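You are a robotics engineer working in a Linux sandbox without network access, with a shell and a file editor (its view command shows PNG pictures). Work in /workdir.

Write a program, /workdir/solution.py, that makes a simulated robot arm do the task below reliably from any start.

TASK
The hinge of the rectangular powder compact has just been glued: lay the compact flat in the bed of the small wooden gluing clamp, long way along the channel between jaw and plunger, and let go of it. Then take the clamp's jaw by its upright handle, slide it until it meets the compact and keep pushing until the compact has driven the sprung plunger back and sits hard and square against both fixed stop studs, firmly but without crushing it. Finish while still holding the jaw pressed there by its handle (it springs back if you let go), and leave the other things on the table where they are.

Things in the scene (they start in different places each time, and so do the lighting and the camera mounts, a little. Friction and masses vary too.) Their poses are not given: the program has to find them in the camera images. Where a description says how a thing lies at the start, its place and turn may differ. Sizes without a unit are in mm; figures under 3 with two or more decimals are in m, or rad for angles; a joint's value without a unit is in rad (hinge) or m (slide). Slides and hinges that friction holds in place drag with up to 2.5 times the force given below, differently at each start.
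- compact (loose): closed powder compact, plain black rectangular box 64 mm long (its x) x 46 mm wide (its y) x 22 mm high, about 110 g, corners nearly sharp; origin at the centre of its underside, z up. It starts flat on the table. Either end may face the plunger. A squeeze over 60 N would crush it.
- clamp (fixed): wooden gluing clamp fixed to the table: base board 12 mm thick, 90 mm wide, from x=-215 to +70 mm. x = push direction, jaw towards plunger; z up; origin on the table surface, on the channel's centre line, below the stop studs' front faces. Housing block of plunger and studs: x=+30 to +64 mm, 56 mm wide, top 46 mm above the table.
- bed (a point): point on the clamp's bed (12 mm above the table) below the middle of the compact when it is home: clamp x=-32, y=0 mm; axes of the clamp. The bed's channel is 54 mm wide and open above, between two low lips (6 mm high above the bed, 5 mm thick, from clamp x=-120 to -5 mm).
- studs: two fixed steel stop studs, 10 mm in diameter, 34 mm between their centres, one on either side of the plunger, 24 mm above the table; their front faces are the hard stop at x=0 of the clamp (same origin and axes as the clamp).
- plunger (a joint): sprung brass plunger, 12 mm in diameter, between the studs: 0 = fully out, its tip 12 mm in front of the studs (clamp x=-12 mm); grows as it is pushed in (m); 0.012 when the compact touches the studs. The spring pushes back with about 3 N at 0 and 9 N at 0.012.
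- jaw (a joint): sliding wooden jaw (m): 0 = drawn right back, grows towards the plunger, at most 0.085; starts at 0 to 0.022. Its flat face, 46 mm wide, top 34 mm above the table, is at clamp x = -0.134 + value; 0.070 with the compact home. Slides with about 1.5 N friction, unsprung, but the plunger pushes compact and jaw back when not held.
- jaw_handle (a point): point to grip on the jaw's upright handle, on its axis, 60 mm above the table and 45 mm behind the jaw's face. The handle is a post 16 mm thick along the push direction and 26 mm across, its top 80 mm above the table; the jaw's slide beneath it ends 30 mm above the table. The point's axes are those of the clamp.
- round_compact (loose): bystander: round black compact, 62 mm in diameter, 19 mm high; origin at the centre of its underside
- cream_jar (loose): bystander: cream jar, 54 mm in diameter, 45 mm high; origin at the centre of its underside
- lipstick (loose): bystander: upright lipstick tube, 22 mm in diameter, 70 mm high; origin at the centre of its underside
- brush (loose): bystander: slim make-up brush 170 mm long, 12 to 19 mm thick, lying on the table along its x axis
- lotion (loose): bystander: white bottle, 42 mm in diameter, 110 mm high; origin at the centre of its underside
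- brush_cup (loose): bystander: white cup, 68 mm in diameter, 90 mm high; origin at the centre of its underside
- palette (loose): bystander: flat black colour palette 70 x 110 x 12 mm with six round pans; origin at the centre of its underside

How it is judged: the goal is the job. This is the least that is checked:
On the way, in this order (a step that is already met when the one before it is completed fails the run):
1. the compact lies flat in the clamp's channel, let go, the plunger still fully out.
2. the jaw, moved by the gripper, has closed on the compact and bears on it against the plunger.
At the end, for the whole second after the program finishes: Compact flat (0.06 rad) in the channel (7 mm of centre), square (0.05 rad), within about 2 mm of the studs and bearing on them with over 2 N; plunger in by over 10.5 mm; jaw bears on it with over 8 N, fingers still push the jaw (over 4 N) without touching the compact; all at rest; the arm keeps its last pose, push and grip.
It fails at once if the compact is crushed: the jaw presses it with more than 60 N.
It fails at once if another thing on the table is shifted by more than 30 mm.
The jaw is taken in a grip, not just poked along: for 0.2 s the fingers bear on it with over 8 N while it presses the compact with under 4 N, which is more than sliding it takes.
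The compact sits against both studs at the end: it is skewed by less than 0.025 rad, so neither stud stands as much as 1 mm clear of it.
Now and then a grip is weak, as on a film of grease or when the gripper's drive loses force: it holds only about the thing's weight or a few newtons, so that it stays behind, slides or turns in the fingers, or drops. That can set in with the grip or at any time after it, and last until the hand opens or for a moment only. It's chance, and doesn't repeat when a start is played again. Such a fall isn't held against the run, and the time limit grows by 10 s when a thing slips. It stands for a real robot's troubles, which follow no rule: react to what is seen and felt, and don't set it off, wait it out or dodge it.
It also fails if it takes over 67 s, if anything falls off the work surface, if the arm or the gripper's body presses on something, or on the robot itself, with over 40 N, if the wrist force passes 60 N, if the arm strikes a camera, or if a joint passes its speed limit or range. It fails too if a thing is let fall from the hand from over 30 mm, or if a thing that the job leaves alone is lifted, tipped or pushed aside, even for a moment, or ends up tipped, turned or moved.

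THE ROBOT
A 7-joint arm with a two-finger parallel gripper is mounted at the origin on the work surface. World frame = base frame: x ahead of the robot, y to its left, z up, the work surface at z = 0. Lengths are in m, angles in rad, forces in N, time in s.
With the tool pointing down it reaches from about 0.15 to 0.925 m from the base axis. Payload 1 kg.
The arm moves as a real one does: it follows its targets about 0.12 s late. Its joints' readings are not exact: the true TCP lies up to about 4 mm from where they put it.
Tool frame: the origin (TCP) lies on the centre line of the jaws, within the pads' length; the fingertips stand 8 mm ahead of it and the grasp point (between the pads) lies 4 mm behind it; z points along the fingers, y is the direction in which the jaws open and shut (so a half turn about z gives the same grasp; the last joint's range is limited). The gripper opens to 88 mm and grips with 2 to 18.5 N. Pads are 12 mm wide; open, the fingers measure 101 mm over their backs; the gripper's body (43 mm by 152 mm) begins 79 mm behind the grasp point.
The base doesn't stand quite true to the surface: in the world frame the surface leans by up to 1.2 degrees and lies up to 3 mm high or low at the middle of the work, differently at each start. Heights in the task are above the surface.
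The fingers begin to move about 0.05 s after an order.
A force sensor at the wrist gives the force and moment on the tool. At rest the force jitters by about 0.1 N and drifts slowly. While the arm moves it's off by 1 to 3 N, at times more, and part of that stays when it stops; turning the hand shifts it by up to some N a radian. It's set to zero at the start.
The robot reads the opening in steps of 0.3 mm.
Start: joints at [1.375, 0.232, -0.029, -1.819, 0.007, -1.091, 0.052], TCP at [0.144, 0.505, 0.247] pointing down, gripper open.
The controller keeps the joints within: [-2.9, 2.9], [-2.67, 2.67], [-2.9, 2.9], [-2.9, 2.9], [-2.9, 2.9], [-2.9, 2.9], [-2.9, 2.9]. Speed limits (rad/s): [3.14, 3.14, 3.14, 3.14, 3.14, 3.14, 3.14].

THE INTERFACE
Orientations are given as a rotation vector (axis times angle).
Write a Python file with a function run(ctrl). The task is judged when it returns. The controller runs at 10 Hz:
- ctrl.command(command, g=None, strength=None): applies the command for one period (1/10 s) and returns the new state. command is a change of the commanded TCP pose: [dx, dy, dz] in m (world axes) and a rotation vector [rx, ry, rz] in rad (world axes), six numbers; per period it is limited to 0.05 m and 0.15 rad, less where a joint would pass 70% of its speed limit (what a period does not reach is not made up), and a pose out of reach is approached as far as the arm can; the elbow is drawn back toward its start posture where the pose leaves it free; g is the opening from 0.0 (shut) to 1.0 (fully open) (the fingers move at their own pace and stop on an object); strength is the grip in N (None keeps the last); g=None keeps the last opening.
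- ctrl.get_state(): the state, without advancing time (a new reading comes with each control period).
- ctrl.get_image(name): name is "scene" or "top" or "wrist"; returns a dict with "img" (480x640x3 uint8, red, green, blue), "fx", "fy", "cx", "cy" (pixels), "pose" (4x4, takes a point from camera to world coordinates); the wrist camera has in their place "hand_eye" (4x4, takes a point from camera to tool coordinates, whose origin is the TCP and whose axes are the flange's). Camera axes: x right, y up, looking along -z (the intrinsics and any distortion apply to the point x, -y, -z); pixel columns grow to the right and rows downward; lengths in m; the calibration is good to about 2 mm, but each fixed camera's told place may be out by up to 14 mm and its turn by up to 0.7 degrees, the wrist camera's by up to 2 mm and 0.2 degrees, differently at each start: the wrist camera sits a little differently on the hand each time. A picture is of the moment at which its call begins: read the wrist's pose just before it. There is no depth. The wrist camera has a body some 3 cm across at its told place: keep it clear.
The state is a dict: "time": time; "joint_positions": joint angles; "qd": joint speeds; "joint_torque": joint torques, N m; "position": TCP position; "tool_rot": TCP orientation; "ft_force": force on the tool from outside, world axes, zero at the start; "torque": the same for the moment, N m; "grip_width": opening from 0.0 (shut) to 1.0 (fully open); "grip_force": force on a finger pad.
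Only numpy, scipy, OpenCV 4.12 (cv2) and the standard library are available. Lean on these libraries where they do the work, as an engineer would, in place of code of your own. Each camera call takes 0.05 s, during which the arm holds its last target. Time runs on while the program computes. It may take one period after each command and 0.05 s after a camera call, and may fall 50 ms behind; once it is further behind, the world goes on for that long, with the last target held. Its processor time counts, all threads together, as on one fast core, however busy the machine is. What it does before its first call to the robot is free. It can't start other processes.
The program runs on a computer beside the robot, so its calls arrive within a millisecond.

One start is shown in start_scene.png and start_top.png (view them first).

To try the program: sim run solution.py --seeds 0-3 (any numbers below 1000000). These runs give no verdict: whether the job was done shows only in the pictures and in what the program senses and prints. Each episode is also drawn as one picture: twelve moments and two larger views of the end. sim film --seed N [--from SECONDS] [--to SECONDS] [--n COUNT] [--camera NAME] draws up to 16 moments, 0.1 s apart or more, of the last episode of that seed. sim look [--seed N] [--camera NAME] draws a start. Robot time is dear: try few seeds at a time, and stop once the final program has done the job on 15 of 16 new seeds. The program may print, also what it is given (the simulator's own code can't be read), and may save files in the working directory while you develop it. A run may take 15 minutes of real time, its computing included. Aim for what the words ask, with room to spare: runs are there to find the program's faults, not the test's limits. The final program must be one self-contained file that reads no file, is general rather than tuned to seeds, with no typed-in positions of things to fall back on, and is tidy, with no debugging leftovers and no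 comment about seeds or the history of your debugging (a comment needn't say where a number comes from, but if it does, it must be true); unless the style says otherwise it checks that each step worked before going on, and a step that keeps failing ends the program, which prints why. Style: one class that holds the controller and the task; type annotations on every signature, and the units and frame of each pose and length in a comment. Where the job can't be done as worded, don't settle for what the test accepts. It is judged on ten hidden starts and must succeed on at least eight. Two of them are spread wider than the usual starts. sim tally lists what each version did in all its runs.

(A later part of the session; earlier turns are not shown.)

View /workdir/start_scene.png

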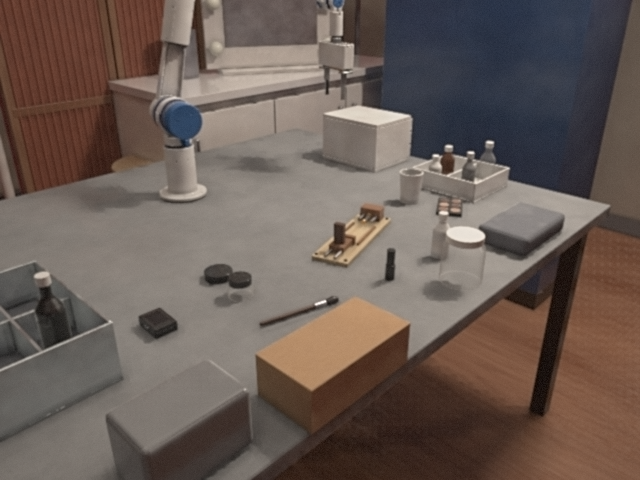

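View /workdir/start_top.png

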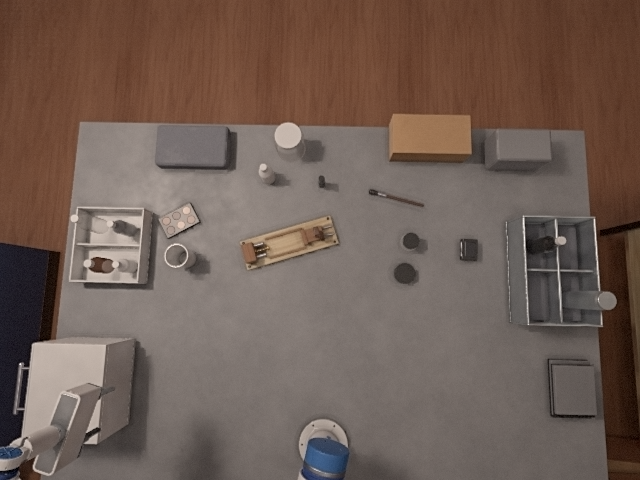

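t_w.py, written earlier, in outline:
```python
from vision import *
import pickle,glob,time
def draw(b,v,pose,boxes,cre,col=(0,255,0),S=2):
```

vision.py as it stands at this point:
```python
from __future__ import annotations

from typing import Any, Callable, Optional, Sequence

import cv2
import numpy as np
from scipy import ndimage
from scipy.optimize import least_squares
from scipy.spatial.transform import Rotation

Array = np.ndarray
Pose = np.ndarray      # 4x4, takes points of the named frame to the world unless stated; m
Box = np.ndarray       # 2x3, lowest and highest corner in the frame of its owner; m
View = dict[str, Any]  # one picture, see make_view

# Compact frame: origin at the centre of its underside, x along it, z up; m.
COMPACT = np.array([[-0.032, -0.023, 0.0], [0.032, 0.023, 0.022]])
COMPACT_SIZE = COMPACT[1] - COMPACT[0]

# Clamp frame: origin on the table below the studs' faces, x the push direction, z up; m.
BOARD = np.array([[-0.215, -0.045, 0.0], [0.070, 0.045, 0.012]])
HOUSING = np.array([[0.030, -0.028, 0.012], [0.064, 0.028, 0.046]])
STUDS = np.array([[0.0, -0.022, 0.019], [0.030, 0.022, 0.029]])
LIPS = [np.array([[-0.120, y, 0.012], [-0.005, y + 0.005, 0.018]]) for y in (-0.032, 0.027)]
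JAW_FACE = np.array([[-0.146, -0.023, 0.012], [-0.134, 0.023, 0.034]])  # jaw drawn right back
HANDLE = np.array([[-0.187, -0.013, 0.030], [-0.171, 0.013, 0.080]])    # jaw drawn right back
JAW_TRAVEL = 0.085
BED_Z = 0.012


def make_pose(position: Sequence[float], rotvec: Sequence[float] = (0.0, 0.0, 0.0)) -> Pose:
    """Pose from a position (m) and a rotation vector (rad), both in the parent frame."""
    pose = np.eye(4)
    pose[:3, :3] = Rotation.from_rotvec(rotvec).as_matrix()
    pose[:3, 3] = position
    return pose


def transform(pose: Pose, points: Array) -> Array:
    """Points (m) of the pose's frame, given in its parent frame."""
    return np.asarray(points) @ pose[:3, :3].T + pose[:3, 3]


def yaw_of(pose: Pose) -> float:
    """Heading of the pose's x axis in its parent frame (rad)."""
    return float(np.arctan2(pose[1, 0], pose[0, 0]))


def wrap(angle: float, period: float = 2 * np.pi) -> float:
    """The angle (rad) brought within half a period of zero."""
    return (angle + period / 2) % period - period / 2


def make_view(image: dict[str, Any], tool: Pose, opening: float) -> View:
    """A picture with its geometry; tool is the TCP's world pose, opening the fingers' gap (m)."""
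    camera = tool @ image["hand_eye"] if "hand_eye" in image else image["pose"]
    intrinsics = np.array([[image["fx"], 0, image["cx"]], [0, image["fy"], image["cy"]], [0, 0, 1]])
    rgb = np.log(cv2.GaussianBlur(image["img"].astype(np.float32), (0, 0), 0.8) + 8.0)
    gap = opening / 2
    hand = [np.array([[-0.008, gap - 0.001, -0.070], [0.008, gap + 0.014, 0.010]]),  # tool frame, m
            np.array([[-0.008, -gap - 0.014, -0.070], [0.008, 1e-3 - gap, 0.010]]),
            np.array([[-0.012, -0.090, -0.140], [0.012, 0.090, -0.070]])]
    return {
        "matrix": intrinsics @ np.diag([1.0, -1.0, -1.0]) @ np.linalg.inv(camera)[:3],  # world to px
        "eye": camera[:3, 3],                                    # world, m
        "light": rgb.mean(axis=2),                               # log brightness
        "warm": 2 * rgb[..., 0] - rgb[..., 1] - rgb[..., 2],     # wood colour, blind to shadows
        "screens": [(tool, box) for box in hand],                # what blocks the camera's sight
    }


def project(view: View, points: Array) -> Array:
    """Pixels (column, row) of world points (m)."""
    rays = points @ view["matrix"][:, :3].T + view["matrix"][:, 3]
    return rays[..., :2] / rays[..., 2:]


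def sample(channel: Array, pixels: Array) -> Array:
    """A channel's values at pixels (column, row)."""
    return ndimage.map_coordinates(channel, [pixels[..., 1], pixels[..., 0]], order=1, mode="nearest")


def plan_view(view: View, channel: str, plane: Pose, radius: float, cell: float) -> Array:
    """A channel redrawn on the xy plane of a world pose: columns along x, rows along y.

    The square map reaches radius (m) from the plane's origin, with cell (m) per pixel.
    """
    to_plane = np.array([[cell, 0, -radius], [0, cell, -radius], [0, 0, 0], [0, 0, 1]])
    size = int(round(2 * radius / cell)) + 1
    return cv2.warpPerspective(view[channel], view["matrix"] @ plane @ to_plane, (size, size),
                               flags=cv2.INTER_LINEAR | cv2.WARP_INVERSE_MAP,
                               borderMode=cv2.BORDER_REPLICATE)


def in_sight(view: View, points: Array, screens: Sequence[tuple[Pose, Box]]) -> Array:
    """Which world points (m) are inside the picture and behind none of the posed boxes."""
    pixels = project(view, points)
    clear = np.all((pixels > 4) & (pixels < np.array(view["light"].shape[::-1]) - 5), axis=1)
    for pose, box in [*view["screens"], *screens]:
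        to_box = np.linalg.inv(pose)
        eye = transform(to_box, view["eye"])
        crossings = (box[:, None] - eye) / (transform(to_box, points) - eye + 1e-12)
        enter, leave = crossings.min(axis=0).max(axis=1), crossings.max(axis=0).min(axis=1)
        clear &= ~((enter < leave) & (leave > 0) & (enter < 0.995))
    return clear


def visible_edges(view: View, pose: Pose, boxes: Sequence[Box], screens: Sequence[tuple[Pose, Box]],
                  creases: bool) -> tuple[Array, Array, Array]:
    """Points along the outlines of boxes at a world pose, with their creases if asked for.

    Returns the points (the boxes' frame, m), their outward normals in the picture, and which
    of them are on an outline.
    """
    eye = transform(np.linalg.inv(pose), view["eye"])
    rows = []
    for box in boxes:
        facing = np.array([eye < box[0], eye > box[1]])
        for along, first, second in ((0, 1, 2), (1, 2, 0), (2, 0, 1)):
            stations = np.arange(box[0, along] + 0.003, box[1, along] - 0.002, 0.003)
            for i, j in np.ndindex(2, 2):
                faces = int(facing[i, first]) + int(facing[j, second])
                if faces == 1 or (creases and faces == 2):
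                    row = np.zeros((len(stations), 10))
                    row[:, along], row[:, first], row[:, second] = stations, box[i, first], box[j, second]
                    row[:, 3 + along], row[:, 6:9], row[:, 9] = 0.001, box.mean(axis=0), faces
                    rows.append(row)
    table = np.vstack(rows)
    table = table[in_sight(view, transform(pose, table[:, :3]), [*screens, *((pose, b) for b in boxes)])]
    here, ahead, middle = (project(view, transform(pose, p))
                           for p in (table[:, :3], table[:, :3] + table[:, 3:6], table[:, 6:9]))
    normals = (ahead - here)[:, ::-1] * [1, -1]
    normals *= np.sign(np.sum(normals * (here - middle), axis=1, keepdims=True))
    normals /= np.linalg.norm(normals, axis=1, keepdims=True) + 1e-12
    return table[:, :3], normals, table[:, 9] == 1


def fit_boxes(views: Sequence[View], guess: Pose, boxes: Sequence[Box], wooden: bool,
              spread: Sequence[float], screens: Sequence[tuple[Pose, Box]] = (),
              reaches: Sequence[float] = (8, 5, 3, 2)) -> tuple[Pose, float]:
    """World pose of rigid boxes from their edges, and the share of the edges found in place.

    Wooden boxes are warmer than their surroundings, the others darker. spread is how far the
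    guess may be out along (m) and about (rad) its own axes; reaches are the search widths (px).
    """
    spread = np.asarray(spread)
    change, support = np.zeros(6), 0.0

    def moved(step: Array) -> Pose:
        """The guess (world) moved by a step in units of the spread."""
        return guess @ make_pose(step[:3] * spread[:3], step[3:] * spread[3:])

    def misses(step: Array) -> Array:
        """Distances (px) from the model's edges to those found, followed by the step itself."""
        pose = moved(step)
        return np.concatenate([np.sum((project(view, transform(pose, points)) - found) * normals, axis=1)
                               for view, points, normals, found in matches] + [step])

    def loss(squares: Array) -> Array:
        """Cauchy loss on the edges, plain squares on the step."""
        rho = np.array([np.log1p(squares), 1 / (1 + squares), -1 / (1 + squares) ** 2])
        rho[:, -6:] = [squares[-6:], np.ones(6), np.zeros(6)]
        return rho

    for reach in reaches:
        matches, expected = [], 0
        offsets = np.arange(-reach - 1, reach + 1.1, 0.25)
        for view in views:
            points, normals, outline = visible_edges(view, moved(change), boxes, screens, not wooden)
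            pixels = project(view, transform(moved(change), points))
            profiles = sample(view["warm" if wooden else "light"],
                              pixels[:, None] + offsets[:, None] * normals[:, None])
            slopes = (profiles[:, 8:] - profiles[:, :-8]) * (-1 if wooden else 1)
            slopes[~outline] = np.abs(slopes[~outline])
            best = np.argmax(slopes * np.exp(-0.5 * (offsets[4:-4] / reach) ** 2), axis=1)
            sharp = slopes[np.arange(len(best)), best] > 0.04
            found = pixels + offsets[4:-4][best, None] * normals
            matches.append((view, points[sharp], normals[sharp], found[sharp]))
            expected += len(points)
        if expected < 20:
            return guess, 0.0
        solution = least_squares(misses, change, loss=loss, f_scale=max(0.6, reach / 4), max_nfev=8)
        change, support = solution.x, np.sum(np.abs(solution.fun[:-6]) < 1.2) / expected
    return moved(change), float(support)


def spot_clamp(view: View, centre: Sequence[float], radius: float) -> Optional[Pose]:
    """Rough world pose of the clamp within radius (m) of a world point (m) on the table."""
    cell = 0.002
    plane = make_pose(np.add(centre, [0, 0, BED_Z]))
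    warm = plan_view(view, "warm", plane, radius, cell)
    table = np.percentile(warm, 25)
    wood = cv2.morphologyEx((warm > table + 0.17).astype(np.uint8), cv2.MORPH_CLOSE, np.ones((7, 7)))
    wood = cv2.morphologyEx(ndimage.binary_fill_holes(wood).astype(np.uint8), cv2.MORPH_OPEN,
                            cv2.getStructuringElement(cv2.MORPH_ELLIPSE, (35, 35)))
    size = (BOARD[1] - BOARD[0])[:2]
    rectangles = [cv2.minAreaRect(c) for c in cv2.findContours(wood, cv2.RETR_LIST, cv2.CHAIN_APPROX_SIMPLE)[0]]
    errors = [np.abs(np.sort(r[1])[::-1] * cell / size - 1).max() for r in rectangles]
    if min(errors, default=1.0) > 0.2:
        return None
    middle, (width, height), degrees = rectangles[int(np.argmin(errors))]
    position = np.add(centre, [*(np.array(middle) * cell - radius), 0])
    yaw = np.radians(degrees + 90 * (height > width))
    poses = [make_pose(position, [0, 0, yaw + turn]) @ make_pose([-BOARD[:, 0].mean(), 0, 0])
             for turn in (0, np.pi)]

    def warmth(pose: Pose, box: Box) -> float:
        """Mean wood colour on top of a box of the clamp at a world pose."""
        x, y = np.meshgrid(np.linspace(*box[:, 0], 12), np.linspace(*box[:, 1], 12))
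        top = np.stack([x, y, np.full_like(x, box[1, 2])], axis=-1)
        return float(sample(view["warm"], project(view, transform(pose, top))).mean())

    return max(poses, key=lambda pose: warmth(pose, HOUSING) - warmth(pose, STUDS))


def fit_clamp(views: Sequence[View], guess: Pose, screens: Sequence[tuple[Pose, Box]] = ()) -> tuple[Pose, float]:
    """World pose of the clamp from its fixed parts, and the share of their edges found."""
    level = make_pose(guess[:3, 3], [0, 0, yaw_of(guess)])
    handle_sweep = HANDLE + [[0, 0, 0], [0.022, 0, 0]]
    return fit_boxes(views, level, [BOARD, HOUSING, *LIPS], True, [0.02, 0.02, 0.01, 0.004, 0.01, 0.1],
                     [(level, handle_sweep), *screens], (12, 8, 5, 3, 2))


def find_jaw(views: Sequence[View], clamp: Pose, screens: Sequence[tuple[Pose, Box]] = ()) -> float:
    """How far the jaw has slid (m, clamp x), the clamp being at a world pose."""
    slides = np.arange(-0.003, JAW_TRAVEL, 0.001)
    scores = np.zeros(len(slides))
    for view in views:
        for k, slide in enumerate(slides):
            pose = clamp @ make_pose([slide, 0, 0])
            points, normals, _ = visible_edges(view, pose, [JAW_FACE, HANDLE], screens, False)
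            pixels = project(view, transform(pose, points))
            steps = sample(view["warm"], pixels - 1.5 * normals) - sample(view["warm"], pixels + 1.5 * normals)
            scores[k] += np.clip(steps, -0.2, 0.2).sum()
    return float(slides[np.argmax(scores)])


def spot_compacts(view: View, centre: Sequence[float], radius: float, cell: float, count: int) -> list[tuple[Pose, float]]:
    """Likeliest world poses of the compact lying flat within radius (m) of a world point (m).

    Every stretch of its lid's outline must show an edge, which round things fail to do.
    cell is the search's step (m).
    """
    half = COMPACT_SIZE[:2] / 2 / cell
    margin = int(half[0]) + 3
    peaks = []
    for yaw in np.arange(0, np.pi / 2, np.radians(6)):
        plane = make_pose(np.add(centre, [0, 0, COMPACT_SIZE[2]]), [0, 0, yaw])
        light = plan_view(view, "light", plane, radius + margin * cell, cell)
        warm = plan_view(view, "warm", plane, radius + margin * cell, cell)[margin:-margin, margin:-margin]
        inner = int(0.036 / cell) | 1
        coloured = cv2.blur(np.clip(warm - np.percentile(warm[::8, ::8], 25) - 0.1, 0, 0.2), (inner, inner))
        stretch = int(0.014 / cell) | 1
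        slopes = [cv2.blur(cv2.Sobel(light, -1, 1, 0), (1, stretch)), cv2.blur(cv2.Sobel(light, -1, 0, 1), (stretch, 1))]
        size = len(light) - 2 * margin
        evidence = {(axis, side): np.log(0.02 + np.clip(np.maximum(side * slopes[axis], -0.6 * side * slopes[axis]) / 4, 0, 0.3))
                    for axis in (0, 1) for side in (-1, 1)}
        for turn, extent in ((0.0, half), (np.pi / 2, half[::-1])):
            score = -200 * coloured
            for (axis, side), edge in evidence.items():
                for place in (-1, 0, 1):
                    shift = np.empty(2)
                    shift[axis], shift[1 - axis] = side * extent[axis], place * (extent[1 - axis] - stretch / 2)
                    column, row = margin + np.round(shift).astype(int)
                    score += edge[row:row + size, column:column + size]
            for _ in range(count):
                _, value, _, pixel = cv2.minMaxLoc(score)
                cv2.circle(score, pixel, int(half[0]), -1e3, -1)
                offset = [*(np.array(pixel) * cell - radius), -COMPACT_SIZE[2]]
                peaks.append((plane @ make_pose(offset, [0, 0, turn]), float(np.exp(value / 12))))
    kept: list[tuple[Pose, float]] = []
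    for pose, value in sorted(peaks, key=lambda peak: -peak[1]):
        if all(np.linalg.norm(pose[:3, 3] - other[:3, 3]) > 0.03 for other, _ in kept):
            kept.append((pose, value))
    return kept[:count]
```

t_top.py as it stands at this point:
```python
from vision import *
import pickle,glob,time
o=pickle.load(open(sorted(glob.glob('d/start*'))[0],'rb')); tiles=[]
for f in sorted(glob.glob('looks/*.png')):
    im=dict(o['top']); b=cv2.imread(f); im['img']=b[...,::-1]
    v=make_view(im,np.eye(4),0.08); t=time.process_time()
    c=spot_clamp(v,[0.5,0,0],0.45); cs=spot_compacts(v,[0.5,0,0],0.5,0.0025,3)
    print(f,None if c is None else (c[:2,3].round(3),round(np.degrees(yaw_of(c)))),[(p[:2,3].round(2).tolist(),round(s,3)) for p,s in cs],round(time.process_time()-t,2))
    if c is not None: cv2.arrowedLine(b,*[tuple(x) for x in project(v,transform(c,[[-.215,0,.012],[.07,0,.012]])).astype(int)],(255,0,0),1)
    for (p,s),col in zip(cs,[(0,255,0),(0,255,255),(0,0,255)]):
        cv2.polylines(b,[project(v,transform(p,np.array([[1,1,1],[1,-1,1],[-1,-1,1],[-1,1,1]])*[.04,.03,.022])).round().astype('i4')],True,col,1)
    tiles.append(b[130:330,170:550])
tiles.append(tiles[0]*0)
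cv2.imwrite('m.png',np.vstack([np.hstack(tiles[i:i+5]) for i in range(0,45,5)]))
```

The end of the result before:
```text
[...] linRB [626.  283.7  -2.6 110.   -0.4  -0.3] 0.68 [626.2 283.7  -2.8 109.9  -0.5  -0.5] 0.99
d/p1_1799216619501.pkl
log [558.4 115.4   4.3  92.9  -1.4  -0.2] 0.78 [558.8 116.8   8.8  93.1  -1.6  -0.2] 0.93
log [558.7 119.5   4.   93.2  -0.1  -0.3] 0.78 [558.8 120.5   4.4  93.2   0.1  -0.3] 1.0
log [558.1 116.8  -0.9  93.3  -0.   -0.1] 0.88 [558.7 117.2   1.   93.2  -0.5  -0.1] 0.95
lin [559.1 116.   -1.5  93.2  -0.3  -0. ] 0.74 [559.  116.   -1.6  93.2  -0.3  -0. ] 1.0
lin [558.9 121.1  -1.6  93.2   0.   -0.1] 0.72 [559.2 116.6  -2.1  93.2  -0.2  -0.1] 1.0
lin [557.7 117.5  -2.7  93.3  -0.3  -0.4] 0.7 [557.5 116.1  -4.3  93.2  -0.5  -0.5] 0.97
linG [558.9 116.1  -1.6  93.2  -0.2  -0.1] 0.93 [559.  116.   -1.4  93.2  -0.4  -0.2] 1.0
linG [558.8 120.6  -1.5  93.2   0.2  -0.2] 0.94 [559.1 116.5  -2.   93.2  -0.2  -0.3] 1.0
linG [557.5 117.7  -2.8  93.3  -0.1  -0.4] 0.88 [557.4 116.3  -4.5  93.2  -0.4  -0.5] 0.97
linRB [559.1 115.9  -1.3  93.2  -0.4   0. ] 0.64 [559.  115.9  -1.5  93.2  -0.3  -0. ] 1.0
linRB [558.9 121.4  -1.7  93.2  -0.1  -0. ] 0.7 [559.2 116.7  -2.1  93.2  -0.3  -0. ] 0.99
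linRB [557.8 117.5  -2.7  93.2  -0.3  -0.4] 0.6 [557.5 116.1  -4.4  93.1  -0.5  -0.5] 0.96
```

```bash
cd /workdir; python3 - <<'E'
s=open('vision.py').read()
s=s.replace("""    rgb = np.log(cv2.GaussianBlur(image["img"].astype(np.float32), (0, 0), 0.8) + 8.0)
""","""    rgb = cv2.GaussianBlur(image["img"].astype(np.float32), (0, 0), 0.8)
    rgb /= np.median(rgb[::8, ::8])
    logs = np.log(rgb + 0.07)
""")
s=s.replace("""        "light": rgb.mean(axis=2),                               # log brightness
        "warm": 2 * rgb[..., 0] - rgb[..., 1] - rgb[..., 2],     # wood colour, blind to shadows
""","""        "light": logs.mean(axis=2),                              # log brightness
        "warm": 2 * logs[..., 0] - logs[..., 1] - logs[..., 2],  # wood colour, blind to shadows
        "grey": rgb.mean(axis=2),                                # linear, so edges stay in place
        "red": 3 * (rgb[..., 0] - rgb[..., 1]),                  # linear, so edges stay in place
""")
s=s.replace('view["warm" if wooden else "light"]','view["red" if wooden else "grey"]').replace("best] > 0.04","best] > 0.025").replace("(12, 8, 5, 3, 2)","(14, 10, 6, 3, 2)")
s=s.replace('''steps = sample(view["warm"], pixels - 1.5 * normals) - sample(view["warm"], pixels + 1.5 * normals)''','''steps = sample(view["warm"], pixels - 1.5 * normals) - sample(view["warm"], pixels + 1.5 * normals)''')
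s+='''

def bare_table(view: View) -> Array:
    """Picture-sized map that is 1 on the largest stretch without edges, the empty table."""
    light = cv2.GaussianBlur(view["light"], (0, 0), 0.8)
    edges = np.hypot(cv2.Sobel(light, -1, 1, 0), cv2.Sobel(light, -1, 0, 1)) > 0.16
    labels, _ = ndimage.label(~ndimage.binary_dilation(edges))
    rows, columns = labels.shape
    middle = labels[rows // 4:-rows // 4, columns // 4:-columns // 4]
    return (labels == 1 + np.argmax(np.bincount(middle.ravel())[1:])).astype(np.float32)
'''
open('vision.py','w').write(s)
E
cat > t_bare.py <<'E'
from vision import *
import pickle,glob,time
o=pickle.load(open(sorted(glob.glob('d/start*'))[0],'rb')); tiles=[]
for f in sorted(glob.glob('looks/*.png')):
    im=dict(o['top']); b=cv2.imread(f); im['img']=b[...,::-1]
    v=make_view(im,np.eye(4),0.08); v['bare']=bare_table(v)
    b[v['bare']==0,2]=200
    cs=spot_compacts(v,[0.5,0,0],0.5,0.0025,8)
    print(f[6:9],[(p[:2,3].round(2).tolist(),round(s,2),round(float(plan_view(v,'bare',p,.1,.005).mean()),2)) for p,s in cs[:5]])
    tiles.append(cv2.resize(b[100:420,20:628],(380,200)))
tiles.append(tiles[0]*0)
cv2.imwrite('m.png',np.vstack([np.hstack(tiles[i:i+5]) for i in range(0,45,5)]))
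E
python3 t_bare.py; cat >> t_w.py <<'E'
E
python3 t_w.py; cat > t_c.py <<'E'
from t_w import *
for f,idx,g in zip(sorted(glob.glob('d/p1*')),[(4,5,6,7),(5,6),(4,5,6,7,3)],[5,5,4]):
    o=pickle.load(open(f,'rb')); V=[make_view(w,make_pose(w['state']['position'],w['state']['tool_rot']),w['state']['grip_width']*.088) for w in o['w']]
    p=spot_compacts(V[g],[*o['w'][g]['state']['position'][:2],0],.1,.0015,1)[0][0]
    for ii in [[i] for i in idx]+[idx]:
        r,s=fit_boxes([V[i] for i in ii],p,[COMPACT],False,[.01,.01,.01,.01,.01,.2]); print(ii,desc(r),round(s,2))
E
python3 t_c.py
```

View /workdir/m.png

```text
t01 [([0.45, -0.12], 0.17, 0.79), ([0.46, 0.52], 0.15, 0.4), ([0.53, -0.31], 0.15, 0.8), ([0.63, -0.2], 0.14, 0.76), ([0.57, -0.62], 0.13, 0.01)]
t02 [([0.56, -0.17], 0.27, 0.68), ([0.53, 0.53], 0.19, 0.21), ([0.44, -0.15], 0.17, 0.74), ([0.53, -0.33], 0.15, 0.81), ([0.47, 0.57], 0.15, 0.32)]
t03 [([0.57, -0.22], 0.29, 0.66), ([0.53, -0.36], 0.17, 0.75), ([0.46, -0.19], 0.15, 0.7), ([0.66, 0.54], 0.14, 0.3), ([0.66, 0.61], 0.14, 0.21)]
t04 [([0.46, -0.2], 0.24, 0.76), ([0.46, -0.08], 0.2, 0.79), ([0.63, -0.19], 0.17, 0.83), ([-0.01, 0.04], 0.15, 0.33), ([0.04, 0.03], 0.14, 0.41)]
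t05 [([0.55, -0.36], 0.29, 0.78), ([0.62, -0.22], 0.17, 0.83), ([0.44, -0.17], 0.17, 0.81), ([0.46, 0.45], 0.17, 0.66), ([0.45, 0.52], 0.16, 0.43)]
t06 [([0.47, -0.24], 0.21, 0.71), ([0.6, -0.18], 0.15, 0.63), ([-0.02, 0.05], 0.14, 0.34), ([0.51, -0.13], 0.13, 0.69), ([-0.11, 0.09], 0.12, 0.37)]
t07 [([0.49, -0.21], 0.27, 0.74), ([0.49, -0.32], 0.16, 0.75), ([0.35, -0.08], 0.16, 0.8), ([0.49, 0.6], 0.14, 0.07), ([0.52, 0.5], 0.14, 0.31)]
t08 [([0.49, -0.34], 0.26, 0.77), ([0.6, -0.21], 0.2, 0.8), ([0.43, -0.21], 0.18, 0.83), ([0.49, -0.59], 0.16, 0.0), ([-0.11, 0.07], 0.16, 0.27)]
t10 [([0.62, -0.19], 0.24, 0.63), ([0.57, -0.27], 0.15, 0.68), ([0.46, -0.15], 0.14, 0.84), ([0.5, 0.53], 0.14, 0.44), ([-0.04, 0.03], 0.12, 0.27)]
t11 [([0.51, -0.25], 0.28, 0.72), ([0.51, -0.38], 0.2, 0.75), ([0.64, -0.17], 0.18, 0.58), ([0.01, -0.01], 0.16, 0.32), ([0.04, 0.01], 0.15, 0.42)]
t12 [([0.66, -0.17], 0.27, 0.7), ([0.51, -0.62], 0.2, 0.0), ([0.61, -0.62], 0.19, 0.22), ([0.46, -0.13], 0.19, 0.83), ([0.47, -0.63], 0.18, 0.0)]
t13 [([0.48, -0.27], 0.26, 0.76), ([0.61, -0.23], 0.16, 0.79), ([0.55, -0.37], 0.16, 0.74), ([0.46, 0.44], 0.15, 0.48), ([0.47, 0.51], 0.15, 0.34)]
t14 [([0.68, -0.16], 0.23, 0.65), ([0.43, -0.15], 0.19, 0.82), ([0.54, -0.29], 0.18, 0.84), ([0.61, -0.6], 0.16, 0.26), ([0.54, 0.51], 0.15, 0.29)]
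t15 [([0.57, -0.3], 0.18, 0.72), ([0.61, -0.66], 0.15, 0.19), ([0.42, -0.19], 0.14, 0.83), ([0.47, -0.63], 0.14, 0.0), ([0.51, -0.62], 0.14, 0.02)]
t16 [([0.49, -0.42], 0.2, 0.67), ([0.5, -0.62], 0.17, 0.0), ([0.4, -0.22], 0.17, 0.85), ([0.62, -0.2], 0.17, 0.67), ([0.56, -0.63], 0.17, 0.03)]
t17 [([0.5, -0.25], 0.23, 0.56), ([0.53, -0.35], 0.16, 0.68), ([0.42, -0.24], 0.16, 0.7), ([0.49, 0.5], 0.16, 0.46), ([0.53, 0.55], 0.15, 0.21)]
t18 [([0.59, -0.39], 0.2, 0.79), ([0.64, -0.21], 0.19, 0.84), ([0.46, -0.21], 0.17, 0.83), ([-0.04, 0.05], 0.16, 0.25), ([-0.06, 0.08], 0.15, 0.34)]
t19 [([0.55, -0.6], 0.18, 0.03), ([0.5, -0.58], 0.18, 0.01), ([0.47, -0.63], 0.18, 0.0), ([0.6, -0.63], 0.18, 0.18), ([0.58, -0.12], 0.17, 0.85)]
t20 [([0.55, 0.48], 0.16, 0.53), ([0.56, -0.28], 0.16, 0.69), ([0.45, -0.19], 0.15, 0.81), ([0.47, -0.33], 0.14, 0.7), ([-0.05, 0.05], 0.13, 0.2)]
t21 [([0.52, -0.31], 0.25, 0.77), ([0.57, -0.19], 0.2, 0.78), ([0.41, -0.18], 0.18, 0.84), ([0.02, 0.04], 0.16, 0.57), ([0.54, -0.59], 0.16, 0.05)]
t22 [([0.54, -0.17], 0.25, 0.77), ([0.49, 0.51], 0.17, 0.28), ([0.51, -0.39], 0.15, 0.82), ([0.41, -0.23], 0.15, 0.76), ([0.62, -0.68], 0.14, 0.19)]
t23 [([0.52, -0.34], 0.22, 0.82), ([0.55, -0.14], 0.22, 0.61), ([0.61, -0.21], 0.16, 0.64), ([0.61, -0.59], 0.15, 0.28), ([0.54, -0.6], 0.15, 0.05)]
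t24 [([0.43, -0.23], 0.25, 0.68), ([0.53, 0.5], 0.18, 0.21), ([0.62, -0.21], 0.17, 0.68), ([0.6, 0.55], 0.15, 0.11), ([0.51, 0.42], 0.15, 0.58)]
t25 [([0.62, -0.27], 0.16, 0.7), ([0.49, -0.18], 0.15, 0.82), ([0.56, -0.35], 0.14, 0.74), ([0.58, -0.6], 0.12, 0.03), ([0.51, -0.6], 0.12, 0.02)]
t26 [([0.59, -0.28], 0.23, 0.66), ([0.48, -0.16], 0.17, 0.86), ([0.63, -0.19], 0.15, 0.58), ([0.53, 0.5], 0.14, 0.32), ([-0.06, 0.05], 0.14, 0.24)]
t27 [([0.63, -0.24], 0.19, 0.65), ([0.48, -0.21], 0.15, 0.71), ([0.54, 0.43], 0.15, 0.61), ([-0.04, 0.04], 0.13, 0.23), ([0.58, -0.65], 0.13, 0.08)]
t28 [([0.58, -0.23], 0.22, 0.72), ([0.61, -0.34], 0.18, 0.7), ([0.52, 0.49], 0.15, 0.24), ([0.46, 0.53], 0.15, 0.3), ([0.56, -0.65], 0.15, 0.09)]
t29 [([0.57, -0.26], 0.26, 0.63), ([0.4, -0.24], 0.17, 0.78), ([0.61, -0.18], 0.17, 0.61), ([0.5, 0.51], 0.15, 0.25), ([0.62, 0.55], 0.15, 0.21)]
t30 [([0.66, -0.1], 0.22, 0.7), ([0.47, -0.2], 0.19, 0.79), ([0.51, -0.61], 0.18, 0.0), ([0.47, -0.63], 0.17, 0.0), ([0.52, -0.64], 0.17, 0.0)]
t31 [([0.4, -0.19], 0.25, 0.82), ([0.61, -0.16], 0.19, 0.61), ([0.28, -0.29], 0.18, 0.85), ([-0.11, 0.08], 0.15, 0.26), ([0.34, -0.57], 0.13, 0.32)]
t32 [([0.52, -0.24], 0.3, 0.7), ([0.58, -0.34], 0.2, 0.7), ([0.62, -0.19], 0.2, 0.73), ([0.47, 0.41], 0.15, 0.7), ([0.47, 0.48], 0.13, 0.52)]
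t33 [([0.65, -0.18], 0.2, 0.71), ([0.49, -0.22], 0.17, 0.78), ([0.54, 0.52], 0.14, 0.35), ([0.58, 0.46], 0.14, 0.47), ([0.01, 0.03], 0.14, 0.32)]
t34 [([0.46, -0.25], 0.16, 0.7), ([0.44, -0.35], 0.14, 0.67), ([0.52, 0.48], 0.14, 0.29), ([0.59, -0.17], 0.14, 0.82), ([0.6, -0.64], 0.13, 0.21)]
t35 [([0.43, -0.32], 0.17, 0.67), ([0.43, -0.23], 0.15, 0.73), ([0.61, -0.18], 0.12, 0.8), ([0.62, -0.66], 0.11, 0.01), ([0.37, -0.62], 0.11, 0.25)]
t36 [([0.52, -0.25], 0.2, 0.69), ([0.62, -0.18], 0.15, 0.74), ([0.51, 0.49], 0.15, 0.54), ([0.46, -0.14], 0.14, 0.77), ([0.46, -0.6], 0.11, 0.01)]
t37 [([0.47, -0.24], 0.25, 0.57), ([0.51, -0.36], 0.17, 0.72), ([-0.01, -0.02], 0.16, 0.32), ([0.41, -0.18], 0.16, 0.7), ([0.49, 0.42], 0.15, 0.54)]
t38 [([0.51, -0.3], 0.2, 0.68), ([0.56, -0.38], 0.15, 0.66), ([0.46, -0.65], 0.14, 0.0), ([0.59, -0.19], 0.13, 0.81), ([0.48, -0.61], 0.13, 0.02)]
t39 [([0.61, -0.63], 0.19, 0.19), ([0.55, -0.58], 0.16, 0.03), ([0.46, -0.15], 0.16, 0.83), ([0.48, -0.61], 0.15, 0.0), ([0.52, 0.51], 0.15, 0.28)]
t40 [([0.46, -0.4], 0.23, 0.78), ([0.03, 0.01], 0.16, 0.56), ([0.57, -0.27], 0.15, 0.8), ([0.44, -0.2], 0.15, 0.8), ([0.6, 0.6], 0.13, 0.13)]
t41 [([0.63, -0.09], 0.2, 0.81), ([0.48, -0.19], 0.16, 0.82), ([0.56, -0.36], 0.13, 0.85), ([0.57, 0.52], 0.13, 0.15), ([0.62, 0.64], 0.12, 0.08)]
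t42 [([0.56, -0.14], 0.15, 0.77), ([0.55, 0.55], 0.15, 0.27), ([0.5, -0.29], 0.14, 0.79), ([0.43, -0.17], 0.13, 0.67), ([0.44, -0.67], 0.12, 0.0)]
t43 [([0.56, -0.2], 0.22, 0.6), ([0.55, -0.31], 0.16, 0.73), ([0.45, -0.18], 0.15, 0.7), ([0.51, 0.53], 0.15, 0.36), ([0.55, 0.46], 0.14, 0.48)]
t44 [([0.47, -0.21], 0.29, 0.69), ([0.57, -0.23], 0.16, 0.66), ([0.57, -0.1], 0.16, 0.71), ([0.61, 0.64], 0.15, 0.17), ([0.8, 0.32], 0.15, 0.58)]
t45 [([0.5, -0.35], 0.16, 0.79), ([0.51, -0.12], 0.15, 0.7), ([0.63, -0.23], 0.12, 0.79), ([0.01, 0.02], 0.12, 0.36), ([0.57, 0.44], 0.12, 0.35)]
d/p1_1799216597266.pkl [431.7 217.2   0.   84.4   0.    0. ]
[437.9 222.1   0.   83.7   0.    0. ] [437.5 222.7   7.   83.7  -0.    0.1] 0.94 0.02 0.05 0.04
[437.9 219.9   0.   83.6   0.    0. ] [437.7 222.1   6.4  83.6  -0.1   0.2] 0.93 0.02 0.05 0.05
[436.  232.    0.   83.9   0.    0. ] [435.5 223.9   5.5  83.8  -0.1   0.1] 0.95 0.022 0.04 0.04
all [437.2 222.2   8.7  83.6  -0.5   0.3]
4 0.25 [ 486.1 -263.    -0.7  176.4    1.5    1.5] 0.97
4 0.126 [ 528.4 -153.1  -13.3   79.1   -0.1    0.3] 0.61
4 0.116 [ 425.2 -237.     1.7   -2.6   -0.1   -0. ] 0.26
0.14
5 0.218 [ 487.4 -260.8   -4.2  175.2    1.5    1.5] 0.86
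5 0.149 [ 522.  -157.1   -2.1  168.5   -0.5   -0.5] 0.58
5 0.1 [ 597.  -188.6   10.6  146.2    0.5    0.9] 0.37
0.14
6 0.207 [ 511.7 -264.3   -7.7  175.8    0.3    1.2] 0.58
6 0.179 [ 481.6 -261.7   -4.   176.2    0.2    1.6] 0.85
6 0.136 [ 594.3 -183.6   19.1  135.9   -1.     0.5] 0.47
0.15
d/p1_1799216608837.pkl [616.3 296.7   0.  110.3   0.    0. ]
[629.9 278.    0.  110.1   0.    0. ] [628.3 280.9  -1.8 109.9   0.1   0.1] 1.0 0.005 0.04 0.04
[630.  278.3   0.  110.1   0.    0. ] [628.3 281.   -1.6 109.9   0.    0.2] 1.0 0.005 0.04 0.05
[626.2 290.7   0.  110.    0.    0. ] [625.9 284.   -3.3 110.1  -0.    0.1] 0.94 0.005 0.04 0.05
all [628.2 280.9  -0.8 110.   -0.2   0.3]
4 0.157 [ 491.5 -171.    -3.4  148.2    0.1   -1.2] 0.67
4 0.155 [ 464.2 -149.3    0.4  147.2    0.4   -1.1] 0.6
4 0.114 [ 490.  -124.6    0.   108.     0.     0. ] 0.0
0.12
5 0.177 [ 460.9 -135.3   -1.2   64.1    0.5   -1.6] 0.83
5 0.098 [ 528.  -339.   -22.3   38.7    0.2   -1. ] 0.47
5 0.09 [389.    6.6  -2.1 130.3   0.1  -0. ] 0.28
0.14
6 0.202 [ 457.8 -131.1   -1.5   63.8    0.3    1. ] 1.0
6 0.198 [ 488.3 -147.7   -4.1   60.6   -0.2    0.1] 0.53
6 0.131 [ 536.5 -339.2  -15.2   85.1   -0.3    0.1] 0.43
0.15
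d/p1_1799216619501.pkl [556.1 104.3   0.   93.8   0.    0. ]
[558.7 115.6   0.   93.    0.    0. ] [558.9 116.2  -1.7  93.2  -0.2  -0.1] 0.94 0.0 0.05 0.05
[558.4 125.9   0.   93.    0.    0. ] [558.8 120.6  -1.4  93.2   0.2  -0.2] 0.94 -0.003 0.05 0.05
[558.4 125.8   0.   93.3   0.    0. ] [557.4 117.8  -3.   93.4   0.1  -0.4] 0.92 -0.001 0.04 0.04
all [558.8 117.4  -1.1  93.2  -0.1  -0.6]
4 0.281 [ 575.4 -215.9   -3.4   72.1   -0.1    0.7] 0.99
4 0.143 [ 552.9 -358.7  -13.    56.8   -0.    -0.4] 0.48
4 0.131 [ 460.  -165.1    2.4  158.1    0.2   -0.2] 0.53
0.16
5 0.283 [ 577.5 -213.1   -6.6   73.3    0.4    0.6] 0.95
5 0.136 [ 562.  -241.7   -1.9  171.1   -0.4    0.7] 0.47
5 0.136 [ 540.8 -359.   -27.5  154.     0.2   -0.2] 0.62
0.16
6 0.241 [ 574.2 -217.6   -4.8   71.7    0.8    2.6] 0.7
6 0.136 [ 539.9 -351.8  -10.    68.    -0.2    0.2] 0.47
6 0.125 [ 461.4 -174.1   -2.7   77.9   -0.5    0. ] 0.56
0.15
[4] [ 485.8 -262.9   -1.3  176.3    0.6    0.6] 0.97
[5] [ 487.1 -260.4   -4.5  175.2    0.6    0.4] 0.88
[6] [ 481.5 -261.2   -4.4  175.9    0.     0.4] 0.73
[7] [ 482.5 -261.7   -3.4  176.3    0.3    0.5] 0.93
(4, 5, 6, 7) [ 487.8 -261.8    2.4  176.9    1.7    1.4] 0.81
[5] [ 460.5 -134.9   -0.8   64.     0.1   -0.2] 0.74
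[6] [ 457.7 -131.    -2.    63.6    0.1    0.4] 1.0
(5, 6) [ 460.6 -134.5    2.8   63.9   -0.1    0.7] 0.69
[4] [ 575.5 -216.    -3.4   72.1   -0.1    0.3] 0.99
[5] [ 577.6 -212.8   -7.    73.2    0.2    0.2] 1.0
[6] [ 574.6 -217.5   -4.    71.7    0.2    0.5] 0.7
[7] [ 575.5 -217.9   -7.5   72.1    0.     0.4] 0.72
[3] [ 571.1 -216.3   -3.2   72.4   -0.4   -0.1] 1.0
(4, 5, 6, 7, 3) [ 575.  -216.9   -3.2   71.9   -1.     0.7] 0.63
```

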